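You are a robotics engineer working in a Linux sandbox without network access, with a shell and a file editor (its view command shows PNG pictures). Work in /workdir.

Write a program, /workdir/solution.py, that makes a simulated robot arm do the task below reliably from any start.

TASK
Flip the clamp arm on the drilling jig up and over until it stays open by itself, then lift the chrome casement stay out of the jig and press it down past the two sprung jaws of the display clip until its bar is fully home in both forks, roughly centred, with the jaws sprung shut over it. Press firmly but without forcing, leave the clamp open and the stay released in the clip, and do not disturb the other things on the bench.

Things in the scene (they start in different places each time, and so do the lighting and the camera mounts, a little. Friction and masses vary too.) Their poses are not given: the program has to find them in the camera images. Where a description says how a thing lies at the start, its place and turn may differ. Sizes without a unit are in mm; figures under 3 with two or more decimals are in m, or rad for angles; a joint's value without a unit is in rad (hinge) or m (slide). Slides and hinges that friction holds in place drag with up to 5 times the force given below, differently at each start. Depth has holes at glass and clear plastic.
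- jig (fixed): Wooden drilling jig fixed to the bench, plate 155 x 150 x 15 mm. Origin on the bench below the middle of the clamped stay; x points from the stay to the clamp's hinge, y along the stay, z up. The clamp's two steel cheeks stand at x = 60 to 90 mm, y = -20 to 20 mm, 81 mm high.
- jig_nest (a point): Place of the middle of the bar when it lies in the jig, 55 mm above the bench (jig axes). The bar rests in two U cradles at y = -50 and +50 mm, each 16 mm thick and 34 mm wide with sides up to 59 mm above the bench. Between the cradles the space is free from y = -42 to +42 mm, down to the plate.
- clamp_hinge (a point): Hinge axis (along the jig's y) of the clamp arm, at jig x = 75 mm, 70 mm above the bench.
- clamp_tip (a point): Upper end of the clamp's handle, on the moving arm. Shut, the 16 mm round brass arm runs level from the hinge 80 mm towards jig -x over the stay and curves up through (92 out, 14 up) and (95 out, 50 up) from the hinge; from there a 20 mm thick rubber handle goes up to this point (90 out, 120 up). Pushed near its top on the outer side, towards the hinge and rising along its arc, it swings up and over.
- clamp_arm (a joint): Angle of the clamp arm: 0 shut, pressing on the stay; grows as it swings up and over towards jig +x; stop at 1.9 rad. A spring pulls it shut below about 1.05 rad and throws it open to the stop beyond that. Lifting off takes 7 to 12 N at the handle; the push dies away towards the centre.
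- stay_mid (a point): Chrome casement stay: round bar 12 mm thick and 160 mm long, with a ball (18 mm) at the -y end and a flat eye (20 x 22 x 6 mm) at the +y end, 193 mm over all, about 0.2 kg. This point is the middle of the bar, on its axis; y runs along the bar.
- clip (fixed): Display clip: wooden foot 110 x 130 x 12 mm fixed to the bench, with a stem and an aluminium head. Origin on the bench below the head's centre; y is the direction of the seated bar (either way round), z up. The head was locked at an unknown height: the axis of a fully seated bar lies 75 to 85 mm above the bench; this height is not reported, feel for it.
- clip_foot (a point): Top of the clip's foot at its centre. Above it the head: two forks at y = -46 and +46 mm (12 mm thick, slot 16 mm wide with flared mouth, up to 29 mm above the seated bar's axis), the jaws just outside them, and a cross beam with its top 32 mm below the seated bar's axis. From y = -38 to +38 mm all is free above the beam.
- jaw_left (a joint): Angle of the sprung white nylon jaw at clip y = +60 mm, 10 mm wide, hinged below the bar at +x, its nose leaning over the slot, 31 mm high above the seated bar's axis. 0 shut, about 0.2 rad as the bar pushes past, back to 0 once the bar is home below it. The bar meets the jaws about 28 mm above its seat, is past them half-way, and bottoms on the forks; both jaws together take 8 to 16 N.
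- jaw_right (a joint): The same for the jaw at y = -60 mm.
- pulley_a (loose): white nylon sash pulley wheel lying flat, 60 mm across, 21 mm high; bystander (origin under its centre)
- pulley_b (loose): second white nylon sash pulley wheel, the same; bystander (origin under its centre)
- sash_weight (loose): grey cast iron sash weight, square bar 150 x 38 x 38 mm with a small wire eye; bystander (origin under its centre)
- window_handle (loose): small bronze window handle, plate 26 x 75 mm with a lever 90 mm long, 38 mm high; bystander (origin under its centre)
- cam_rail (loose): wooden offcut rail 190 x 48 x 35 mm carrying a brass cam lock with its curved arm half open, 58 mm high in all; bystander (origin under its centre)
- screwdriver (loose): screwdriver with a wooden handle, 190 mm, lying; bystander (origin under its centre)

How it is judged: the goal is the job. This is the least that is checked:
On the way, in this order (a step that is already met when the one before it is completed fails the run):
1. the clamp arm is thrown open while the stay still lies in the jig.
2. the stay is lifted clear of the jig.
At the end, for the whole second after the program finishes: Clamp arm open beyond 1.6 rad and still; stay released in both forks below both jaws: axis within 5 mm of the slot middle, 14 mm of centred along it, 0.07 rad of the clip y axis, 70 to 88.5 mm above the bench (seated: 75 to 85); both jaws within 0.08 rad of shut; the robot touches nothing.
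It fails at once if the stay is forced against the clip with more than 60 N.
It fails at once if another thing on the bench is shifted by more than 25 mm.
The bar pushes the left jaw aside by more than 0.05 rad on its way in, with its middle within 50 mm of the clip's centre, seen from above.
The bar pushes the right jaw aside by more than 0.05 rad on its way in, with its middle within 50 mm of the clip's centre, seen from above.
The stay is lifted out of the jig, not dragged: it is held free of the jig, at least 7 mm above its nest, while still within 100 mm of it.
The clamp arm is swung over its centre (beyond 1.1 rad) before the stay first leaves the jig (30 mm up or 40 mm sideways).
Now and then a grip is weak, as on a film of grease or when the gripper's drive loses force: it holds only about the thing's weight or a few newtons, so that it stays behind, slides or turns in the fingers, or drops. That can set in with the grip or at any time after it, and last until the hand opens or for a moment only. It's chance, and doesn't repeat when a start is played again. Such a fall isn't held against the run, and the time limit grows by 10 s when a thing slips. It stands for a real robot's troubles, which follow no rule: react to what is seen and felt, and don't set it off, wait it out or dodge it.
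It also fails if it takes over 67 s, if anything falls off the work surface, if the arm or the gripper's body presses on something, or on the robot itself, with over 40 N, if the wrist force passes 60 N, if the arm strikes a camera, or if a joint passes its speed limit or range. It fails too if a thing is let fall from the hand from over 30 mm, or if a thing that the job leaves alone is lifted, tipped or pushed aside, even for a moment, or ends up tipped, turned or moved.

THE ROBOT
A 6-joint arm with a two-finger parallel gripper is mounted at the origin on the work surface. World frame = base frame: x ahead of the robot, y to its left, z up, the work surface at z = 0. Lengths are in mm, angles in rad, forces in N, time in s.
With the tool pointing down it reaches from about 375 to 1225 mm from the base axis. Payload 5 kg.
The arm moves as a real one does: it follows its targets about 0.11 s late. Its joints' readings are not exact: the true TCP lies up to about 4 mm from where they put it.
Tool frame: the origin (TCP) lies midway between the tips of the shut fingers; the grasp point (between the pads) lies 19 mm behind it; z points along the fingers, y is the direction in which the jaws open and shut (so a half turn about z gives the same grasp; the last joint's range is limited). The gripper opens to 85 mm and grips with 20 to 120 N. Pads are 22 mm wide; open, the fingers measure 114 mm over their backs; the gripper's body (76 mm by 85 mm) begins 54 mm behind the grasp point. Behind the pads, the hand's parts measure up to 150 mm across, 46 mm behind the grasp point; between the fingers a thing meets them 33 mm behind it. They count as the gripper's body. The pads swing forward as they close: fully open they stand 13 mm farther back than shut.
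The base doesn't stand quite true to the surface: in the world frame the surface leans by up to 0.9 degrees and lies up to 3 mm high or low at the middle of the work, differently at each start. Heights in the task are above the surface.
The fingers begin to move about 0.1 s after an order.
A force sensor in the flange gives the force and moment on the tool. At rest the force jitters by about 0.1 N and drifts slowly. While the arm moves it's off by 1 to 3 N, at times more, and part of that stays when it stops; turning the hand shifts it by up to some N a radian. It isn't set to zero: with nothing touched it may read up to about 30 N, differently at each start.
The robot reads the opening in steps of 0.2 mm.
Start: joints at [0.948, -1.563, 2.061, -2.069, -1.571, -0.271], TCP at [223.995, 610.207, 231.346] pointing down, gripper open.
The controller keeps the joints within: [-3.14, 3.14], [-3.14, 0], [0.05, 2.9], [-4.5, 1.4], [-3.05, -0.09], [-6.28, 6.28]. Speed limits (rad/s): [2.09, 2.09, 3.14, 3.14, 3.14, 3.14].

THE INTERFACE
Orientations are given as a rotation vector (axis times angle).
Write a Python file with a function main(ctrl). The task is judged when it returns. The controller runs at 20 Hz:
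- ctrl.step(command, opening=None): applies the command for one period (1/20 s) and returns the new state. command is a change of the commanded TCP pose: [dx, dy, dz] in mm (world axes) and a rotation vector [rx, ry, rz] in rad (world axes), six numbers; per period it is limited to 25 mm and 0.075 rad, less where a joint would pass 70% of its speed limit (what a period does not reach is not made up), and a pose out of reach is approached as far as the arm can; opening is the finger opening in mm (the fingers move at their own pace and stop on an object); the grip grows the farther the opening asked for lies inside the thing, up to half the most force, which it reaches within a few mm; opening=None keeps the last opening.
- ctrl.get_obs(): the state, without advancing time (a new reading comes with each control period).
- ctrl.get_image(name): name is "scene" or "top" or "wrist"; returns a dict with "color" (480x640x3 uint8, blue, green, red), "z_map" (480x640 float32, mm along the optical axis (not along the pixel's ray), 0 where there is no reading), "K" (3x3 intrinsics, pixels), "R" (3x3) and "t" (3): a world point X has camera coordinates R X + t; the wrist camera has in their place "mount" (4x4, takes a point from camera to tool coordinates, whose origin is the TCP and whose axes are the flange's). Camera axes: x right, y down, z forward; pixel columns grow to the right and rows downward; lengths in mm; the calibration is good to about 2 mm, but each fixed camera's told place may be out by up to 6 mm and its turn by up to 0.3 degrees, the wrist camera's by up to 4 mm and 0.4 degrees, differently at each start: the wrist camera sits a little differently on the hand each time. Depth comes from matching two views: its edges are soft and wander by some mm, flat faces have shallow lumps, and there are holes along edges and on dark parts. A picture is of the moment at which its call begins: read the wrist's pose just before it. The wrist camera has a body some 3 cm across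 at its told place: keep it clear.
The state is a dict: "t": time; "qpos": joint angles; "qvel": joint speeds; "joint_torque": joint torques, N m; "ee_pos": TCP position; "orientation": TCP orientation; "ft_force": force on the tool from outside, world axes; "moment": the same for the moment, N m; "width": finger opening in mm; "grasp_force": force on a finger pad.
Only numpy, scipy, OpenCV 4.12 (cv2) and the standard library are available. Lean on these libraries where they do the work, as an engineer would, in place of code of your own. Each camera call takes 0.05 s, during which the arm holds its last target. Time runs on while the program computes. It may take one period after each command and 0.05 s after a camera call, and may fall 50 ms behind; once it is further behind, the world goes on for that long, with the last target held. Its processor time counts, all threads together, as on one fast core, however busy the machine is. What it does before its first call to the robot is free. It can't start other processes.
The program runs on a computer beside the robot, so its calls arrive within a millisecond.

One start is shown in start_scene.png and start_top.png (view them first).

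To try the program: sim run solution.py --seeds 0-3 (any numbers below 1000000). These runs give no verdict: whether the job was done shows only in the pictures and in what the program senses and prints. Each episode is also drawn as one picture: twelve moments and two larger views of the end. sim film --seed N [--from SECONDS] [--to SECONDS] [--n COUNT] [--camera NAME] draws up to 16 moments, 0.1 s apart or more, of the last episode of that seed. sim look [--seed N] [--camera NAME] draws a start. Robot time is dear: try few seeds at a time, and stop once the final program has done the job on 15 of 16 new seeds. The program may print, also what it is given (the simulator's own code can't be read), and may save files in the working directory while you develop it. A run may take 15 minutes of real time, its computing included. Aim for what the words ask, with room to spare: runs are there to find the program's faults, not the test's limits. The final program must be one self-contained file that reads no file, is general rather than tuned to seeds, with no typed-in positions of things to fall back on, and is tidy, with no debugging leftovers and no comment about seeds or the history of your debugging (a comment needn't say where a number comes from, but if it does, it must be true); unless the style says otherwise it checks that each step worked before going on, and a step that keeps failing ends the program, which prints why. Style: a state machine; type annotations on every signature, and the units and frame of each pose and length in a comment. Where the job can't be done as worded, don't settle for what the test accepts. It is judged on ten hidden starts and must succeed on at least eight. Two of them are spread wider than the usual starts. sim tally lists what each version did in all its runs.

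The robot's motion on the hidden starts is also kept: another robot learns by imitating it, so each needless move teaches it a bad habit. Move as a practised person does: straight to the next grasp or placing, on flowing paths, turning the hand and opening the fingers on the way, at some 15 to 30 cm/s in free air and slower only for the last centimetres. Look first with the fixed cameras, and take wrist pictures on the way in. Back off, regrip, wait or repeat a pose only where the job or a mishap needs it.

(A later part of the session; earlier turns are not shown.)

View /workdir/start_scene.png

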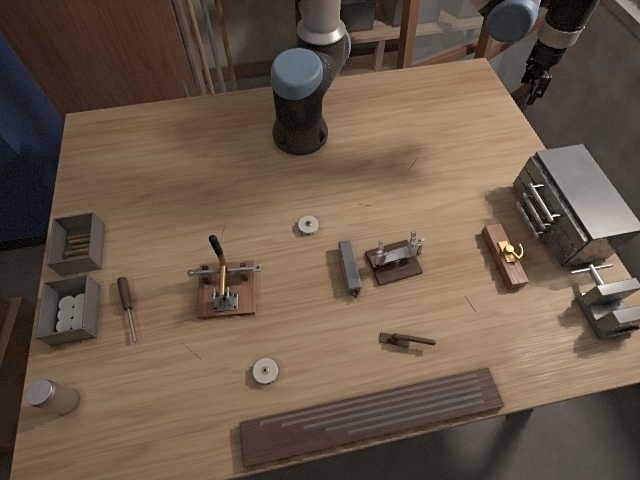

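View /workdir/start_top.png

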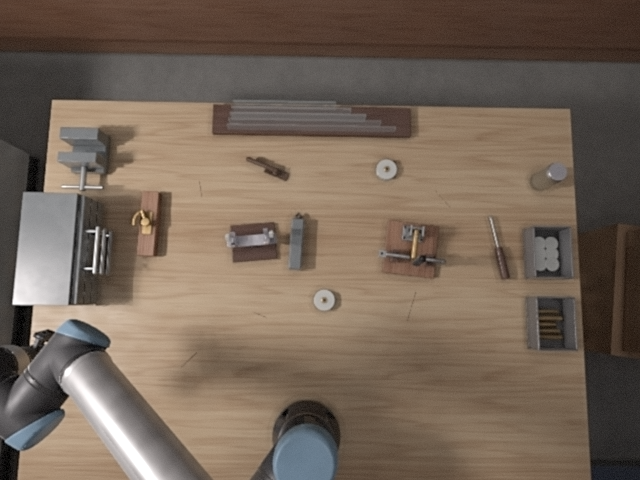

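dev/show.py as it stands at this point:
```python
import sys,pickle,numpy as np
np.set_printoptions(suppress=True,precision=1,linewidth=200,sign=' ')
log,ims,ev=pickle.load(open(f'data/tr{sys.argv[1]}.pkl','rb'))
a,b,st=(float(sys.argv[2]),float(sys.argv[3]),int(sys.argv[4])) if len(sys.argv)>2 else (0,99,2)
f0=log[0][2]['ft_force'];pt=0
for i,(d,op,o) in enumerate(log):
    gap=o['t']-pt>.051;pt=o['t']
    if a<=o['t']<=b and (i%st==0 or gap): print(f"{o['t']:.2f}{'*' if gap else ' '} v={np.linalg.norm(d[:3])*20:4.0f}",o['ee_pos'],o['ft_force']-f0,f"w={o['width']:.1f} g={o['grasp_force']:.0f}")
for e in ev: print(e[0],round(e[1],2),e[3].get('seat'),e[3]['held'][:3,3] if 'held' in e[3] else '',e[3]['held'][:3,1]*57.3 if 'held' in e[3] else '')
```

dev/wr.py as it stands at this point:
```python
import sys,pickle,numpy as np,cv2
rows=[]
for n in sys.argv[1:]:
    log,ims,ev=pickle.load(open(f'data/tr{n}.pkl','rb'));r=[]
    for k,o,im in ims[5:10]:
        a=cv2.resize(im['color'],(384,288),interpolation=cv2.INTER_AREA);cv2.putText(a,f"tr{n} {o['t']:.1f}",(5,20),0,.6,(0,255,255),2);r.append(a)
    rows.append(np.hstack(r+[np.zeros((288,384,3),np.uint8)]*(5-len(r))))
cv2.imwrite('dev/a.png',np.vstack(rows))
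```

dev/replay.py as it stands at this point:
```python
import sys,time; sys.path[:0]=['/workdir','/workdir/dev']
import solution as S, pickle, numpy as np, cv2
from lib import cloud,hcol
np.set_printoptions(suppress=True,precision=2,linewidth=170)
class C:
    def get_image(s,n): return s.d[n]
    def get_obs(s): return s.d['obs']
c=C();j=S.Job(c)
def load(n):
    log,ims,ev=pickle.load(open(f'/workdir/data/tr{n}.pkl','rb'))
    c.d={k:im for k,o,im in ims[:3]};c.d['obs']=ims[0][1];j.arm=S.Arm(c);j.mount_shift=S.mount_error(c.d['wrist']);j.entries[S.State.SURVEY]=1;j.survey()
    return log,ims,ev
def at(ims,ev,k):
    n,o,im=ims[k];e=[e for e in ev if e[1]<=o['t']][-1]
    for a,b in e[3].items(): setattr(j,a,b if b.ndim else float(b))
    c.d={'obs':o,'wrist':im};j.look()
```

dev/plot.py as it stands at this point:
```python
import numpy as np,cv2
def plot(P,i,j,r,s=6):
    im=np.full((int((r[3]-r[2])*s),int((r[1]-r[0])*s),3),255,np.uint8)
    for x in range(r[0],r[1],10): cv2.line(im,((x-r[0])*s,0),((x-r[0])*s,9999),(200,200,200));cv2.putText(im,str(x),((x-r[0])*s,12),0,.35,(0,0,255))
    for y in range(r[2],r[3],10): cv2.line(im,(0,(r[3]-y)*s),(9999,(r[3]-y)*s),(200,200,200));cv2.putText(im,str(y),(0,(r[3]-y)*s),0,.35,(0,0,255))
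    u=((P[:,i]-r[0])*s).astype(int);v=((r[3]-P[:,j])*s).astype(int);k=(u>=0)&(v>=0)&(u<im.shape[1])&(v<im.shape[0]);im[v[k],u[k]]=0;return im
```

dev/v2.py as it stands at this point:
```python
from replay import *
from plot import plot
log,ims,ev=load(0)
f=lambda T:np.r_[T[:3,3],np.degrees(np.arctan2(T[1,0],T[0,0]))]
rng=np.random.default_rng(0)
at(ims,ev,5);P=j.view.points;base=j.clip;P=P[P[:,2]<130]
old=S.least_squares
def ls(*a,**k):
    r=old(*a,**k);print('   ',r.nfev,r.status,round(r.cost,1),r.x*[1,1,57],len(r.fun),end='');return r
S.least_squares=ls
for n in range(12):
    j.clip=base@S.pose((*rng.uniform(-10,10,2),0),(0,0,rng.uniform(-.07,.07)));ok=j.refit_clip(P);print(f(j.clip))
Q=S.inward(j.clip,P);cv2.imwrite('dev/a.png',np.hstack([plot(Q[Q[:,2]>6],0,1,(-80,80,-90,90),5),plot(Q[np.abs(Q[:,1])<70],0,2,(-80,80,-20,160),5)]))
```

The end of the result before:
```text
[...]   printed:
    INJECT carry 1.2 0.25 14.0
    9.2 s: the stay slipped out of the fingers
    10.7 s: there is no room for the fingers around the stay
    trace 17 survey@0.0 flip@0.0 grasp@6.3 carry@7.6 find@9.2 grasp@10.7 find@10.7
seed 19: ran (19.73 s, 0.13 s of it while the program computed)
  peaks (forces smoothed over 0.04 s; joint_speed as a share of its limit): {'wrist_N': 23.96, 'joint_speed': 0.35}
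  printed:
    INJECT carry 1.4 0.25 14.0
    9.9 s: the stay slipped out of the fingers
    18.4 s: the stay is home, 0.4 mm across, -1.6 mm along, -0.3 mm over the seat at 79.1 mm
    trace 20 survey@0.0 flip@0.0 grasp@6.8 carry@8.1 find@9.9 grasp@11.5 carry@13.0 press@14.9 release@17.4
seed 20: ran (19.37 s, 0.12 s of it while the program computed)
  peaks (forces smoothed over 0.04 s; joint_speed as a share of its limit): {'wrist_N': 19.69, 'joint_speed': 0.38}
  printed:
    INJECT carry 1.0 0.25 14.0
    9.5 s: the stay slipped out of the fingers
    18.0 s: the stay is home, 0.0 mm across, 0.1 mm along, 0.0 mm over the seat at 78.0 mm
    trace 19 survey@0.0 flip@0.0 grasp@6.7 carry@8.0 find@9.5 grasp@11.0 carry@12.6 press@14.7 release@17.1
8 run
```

```bash
cd /workdir; python3 dev/show.py 17 9 12 2; python3 dev/wr.py 17 13 14 15 16 19; ls pics | tail -8
```

View /workdir/dev/a.png

```text
9.04  v= 267 [506.2  -6.5 173.9] [-0.3 -1.7 -0.3] w=14.0 g=0
9.14  v= 266 [ 498.6   19.1  174.4] [ 0.3 -1.3  0.6] w=14.0 g=0
9.24  v= 260 [ 490.9   44.6  174.4] [-0.7 -0.2 -0.4] w=1.1 g=0
9.34  v= 122 [ 483.9   67.6  173.8] [ 0.8  0.3  0.6] w=0.0 g=0
9.44  v=  86 [ 479.4   81.5  175.6] [-1.2 -1.  -1.1] w=13.3 g=0
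9.54  v= 152 [ 478.2   85.3  182.4] [-0.7 -0.3 -1.1] w=28.2 g=0
9.64  v= 196 [ 480.2   79.4  193.4] [ 1.1 -0.6  0.4] w=34.0 g=0
9.74  v= 173 [ 483.9   67.6  206. ] [-0.9 -1.3 -0. ] w=34.0 g=0
9.84  v= 147 [ 487.9   54.6  217.3] [-0.  -0.9  0.5] w=34.0 g=0
9.94  v=  81 [ 491.4   43.2  226.5] [ 1.2 -1.7  1.1] w=34.0 g=0
10.04  v=  29 [ 493.6   35.6  232.2] [ 1.4 -2.   0.5] w=34.0 g=0
10.14* v=  21 [ 494.5   32.5  234.5] [ 0.1 -1.1  0.6] w=34.0 g=0
10.19  v=  55 [ 494.8   31.8  234.5] [ 0.3 -1.   0.4] w=34.0 g=0
10.29  v= 129 [ 496.5   29.8  231.1] [-0.7 -0.6  0.7] w=34.0 g=0
10.39  v= 143 [ 500.1   25.4  222.5] [-0.9 -0.9  1.1] w=34.0 g=0
10.49  v= 143 [ 504.8   19.7  210.9] [ 1.  -1.   0.6] w=34.0 g=0
10.59  v= 129 [ 509.7   13.7  199. ] [ 0.6 -0.4  0.2] w=34.0 g=0
10.69  v=  55 [ 514.     8.4  188.1] [ 0.6 -1.3 -0.2] w=34.0 g=0
10.84* v=  11 [ 516.9    4.7  180.6] [ 0.3 -0.9  0.2] w=34.0 g=0
10.99* v=  33 [ 517.5    5.2  179.9] [ 0.2 -1.1  0.6] w=34.0 g=0
11.09  v=  85 [ 517.6    4.6  178.2] [ 1.  -1.3  1.5] w=34.0 g=0
11.19  v= 151 [ 517.5    2.2  172.1] [ 0.7 -1.5  1.7] w=34.0 g=0
11.29  v= 219 [517.1  -2.4 159.8] [ 0.7 -0.7  2.1] w=34.0 g=0
11.39  v= 273 [516.5  -9.  141. ] [-0.6 -1.8  1.9] w=34.0 g=0
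11.49  v= 274 [515.7 -16.4 116.7] [ 0.9 -1.   0.6] w=34.0 g=0
11.59  v= 261 [515.1 -21.5  90.2] [ 1.2 -0.5  1.7] w=34.0 g=0
11.69  v= 195 [514.7 -23.   64.3] [ 0.5 -0.8 -0.6] w=34.0 g=0
11.79  v= 129 [514.3 -23.5  43.2] [ 0.6 -0.8 -0.7] w=34.0 g=0
survey 0.0 81.7246378375878  
flip 0.0 81.7246378375878  
grasp 6.34 81.7246378375878 [  0.    0.  -18.9] [57.3  0.  -0. ]
carry 7.59 81.7246378375878 [  0.    0.  -18.9] [57.3  0.  -0. ]
find 9.24 81.7246378375878 [  0.    0.  -18.9] [57.3  0.  -0. ]
grasp 10.74 81.7246378375878 [  0.    0.  -18.9] [57.3  0.  -0. ]
find 10.74 81.7246378375878 [  0.    0.  -18.9] [57.3  0.  -0. ]
film_34_13.png
film_34_14.png
film_34_15.png
film_34_16.png
film_34_17.png
film_34_18.png
film_34_19.png
film_34_20.png
```

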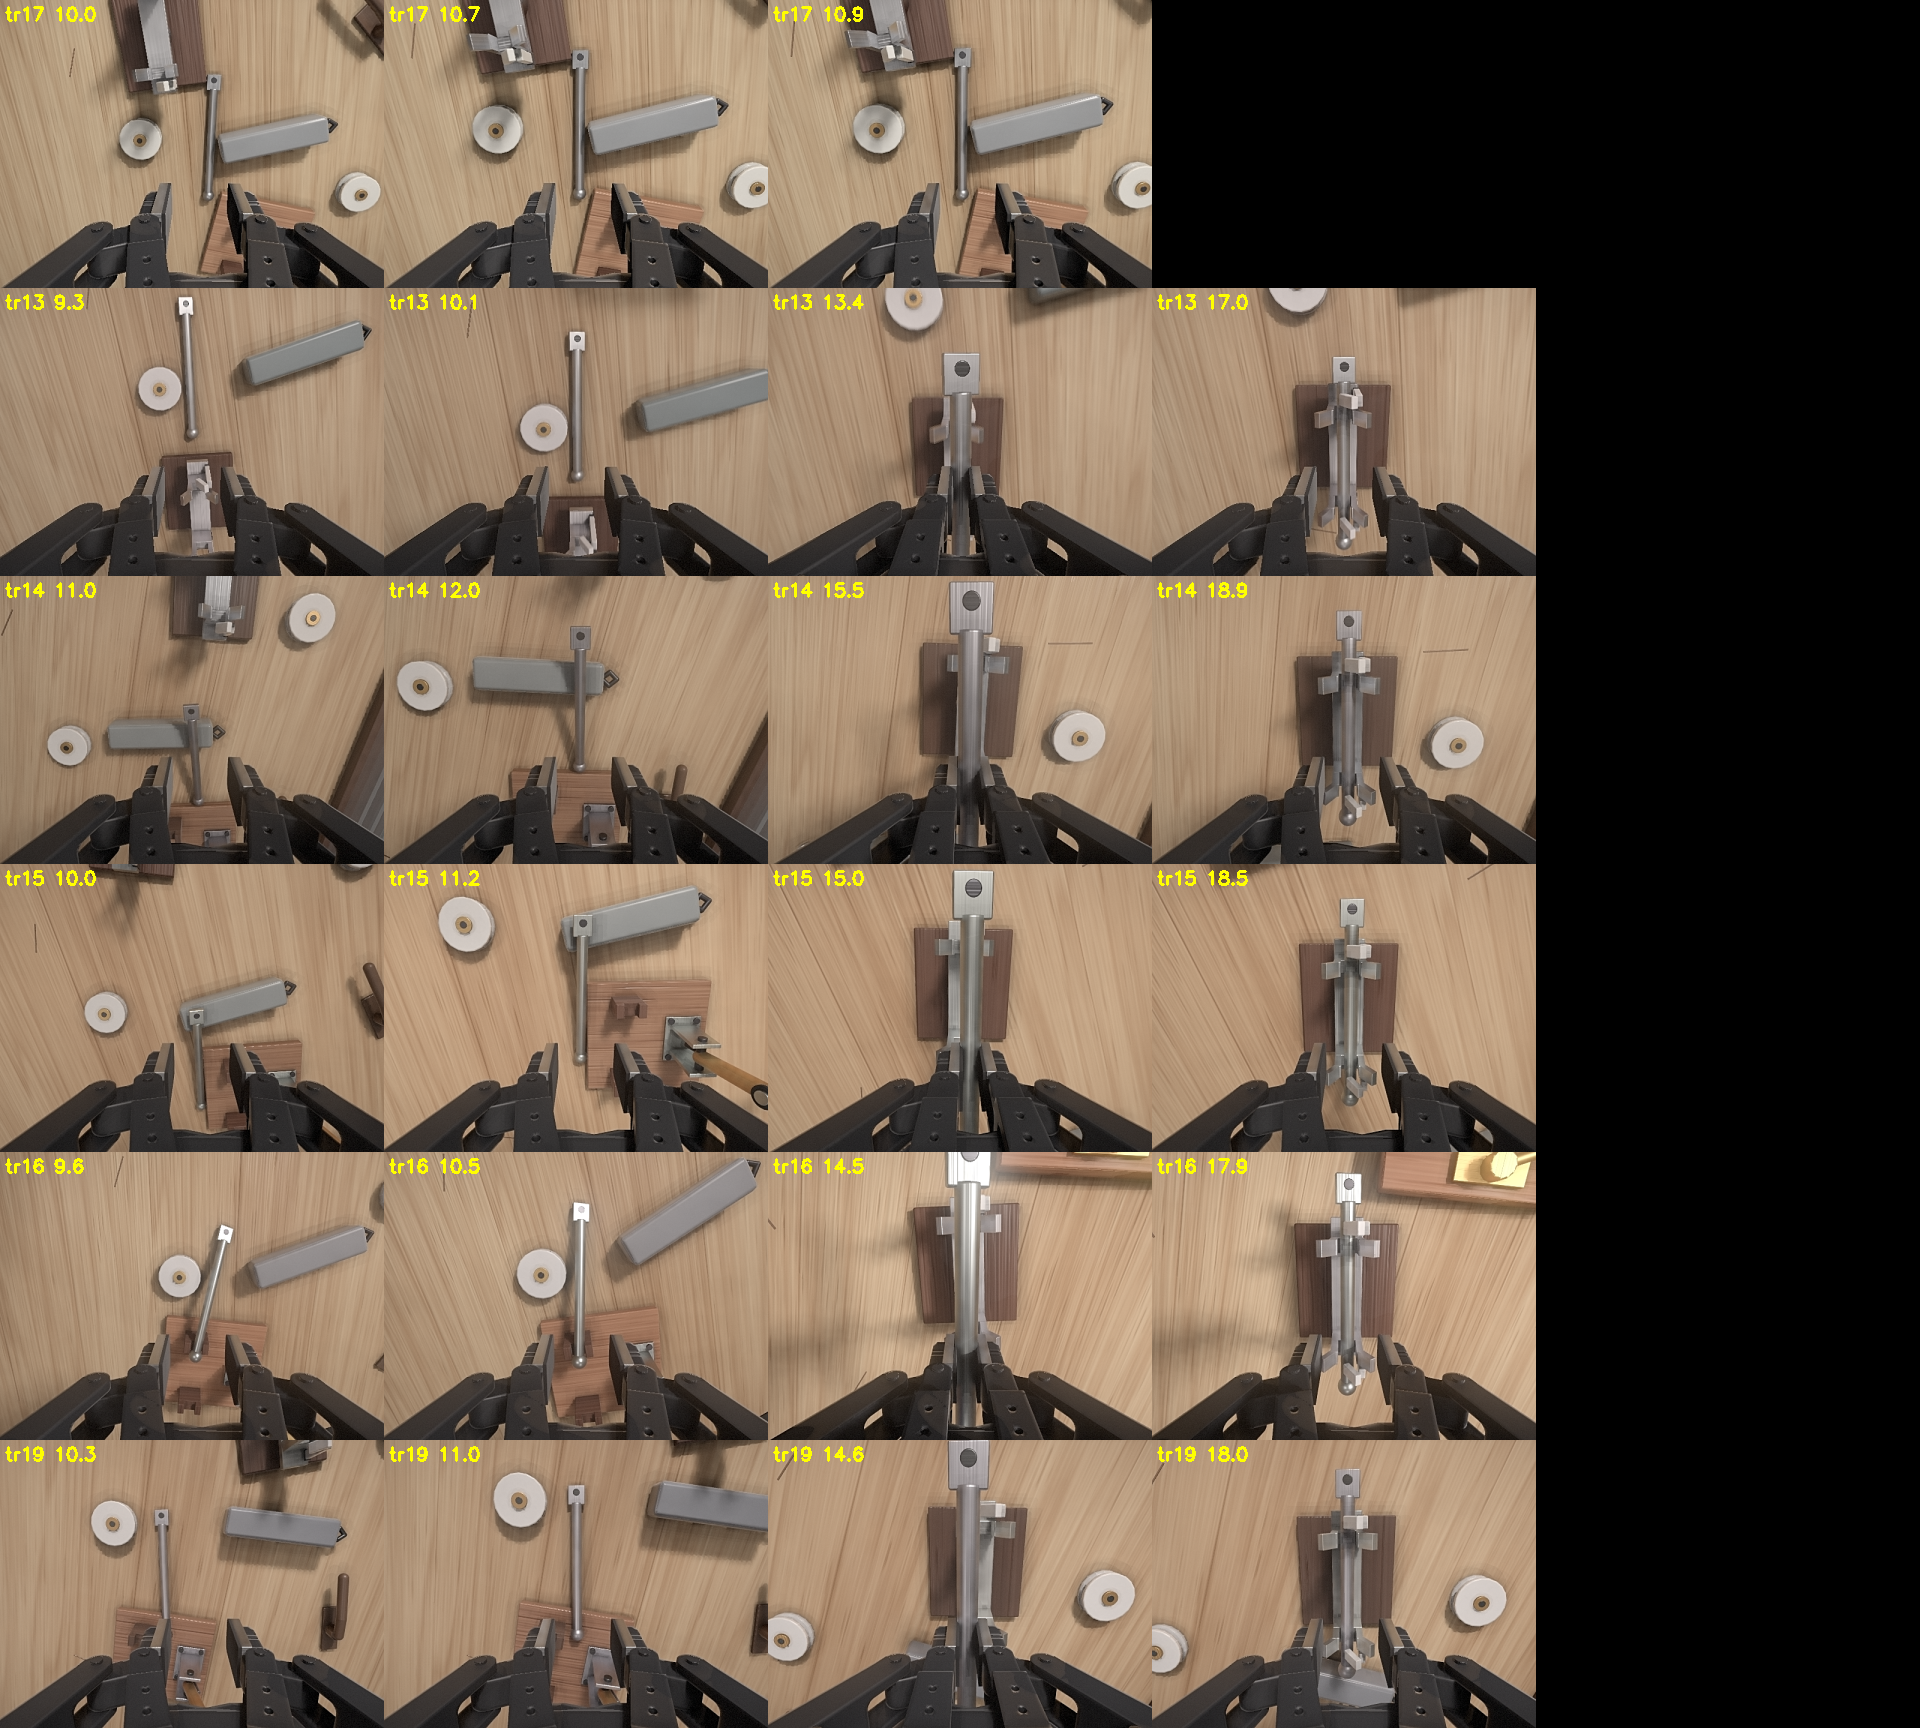

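```bash
cd /workdir; cat > dev/v2.py <<'E'
from replay import *
from plot import plot
log,ims,ev=load(17)
at(ims,ev,7);s=j.stay_in_view();g,gap=S.plan_grasp(s,j.view.points,j.view.tool);print(np.linalg.inv(g)@s,gap,g)
print(S.inward(g,np.array([o['ee_pos'] for _,_,o in log[-8:]])))
Q=S.inward(g,j.view.points);Q=Q[Q[:,2]<-2]
cv2.imwrite('dev/a.png',np.hstack([plot(Q,0,1,(-70,70,-60,60),6),plot(Q[np.abs(Q[:,0])<30],1,2,(-70,70,-110,10),6)]))
E
python3 dev/v2.py
```

View /workdir/dev/a.png

```text
[[ 0.    1.    0.   29.  ]
 [ 0.99 -0.   -0.15 -0.  ]
 [-0.15  0.   -0.99 -3.5 ]
 [ 0.    0.    0.    1.  ]] 34.0 [[  0.11   0.99  -0.   514.29]
 [  0.99  -0.11  -0.02 -24.11]
 [ -0.02   0.    -1.     8.65]
 [  0.     0.     0.     1.  ]]
[[   5.93    0.53 -108.15]
 [   3.08    0.52  -94.97]
 [   1.29    0.5   -81.57]
 [   0.44    0.43  -68.28]
 [   0.12    0.29  -55.68]
 [   0.02    0.12  -44.32]
 [   0.     -0.02  -34.5 ]
 [  -0.33    0.85  -27.04]]
```

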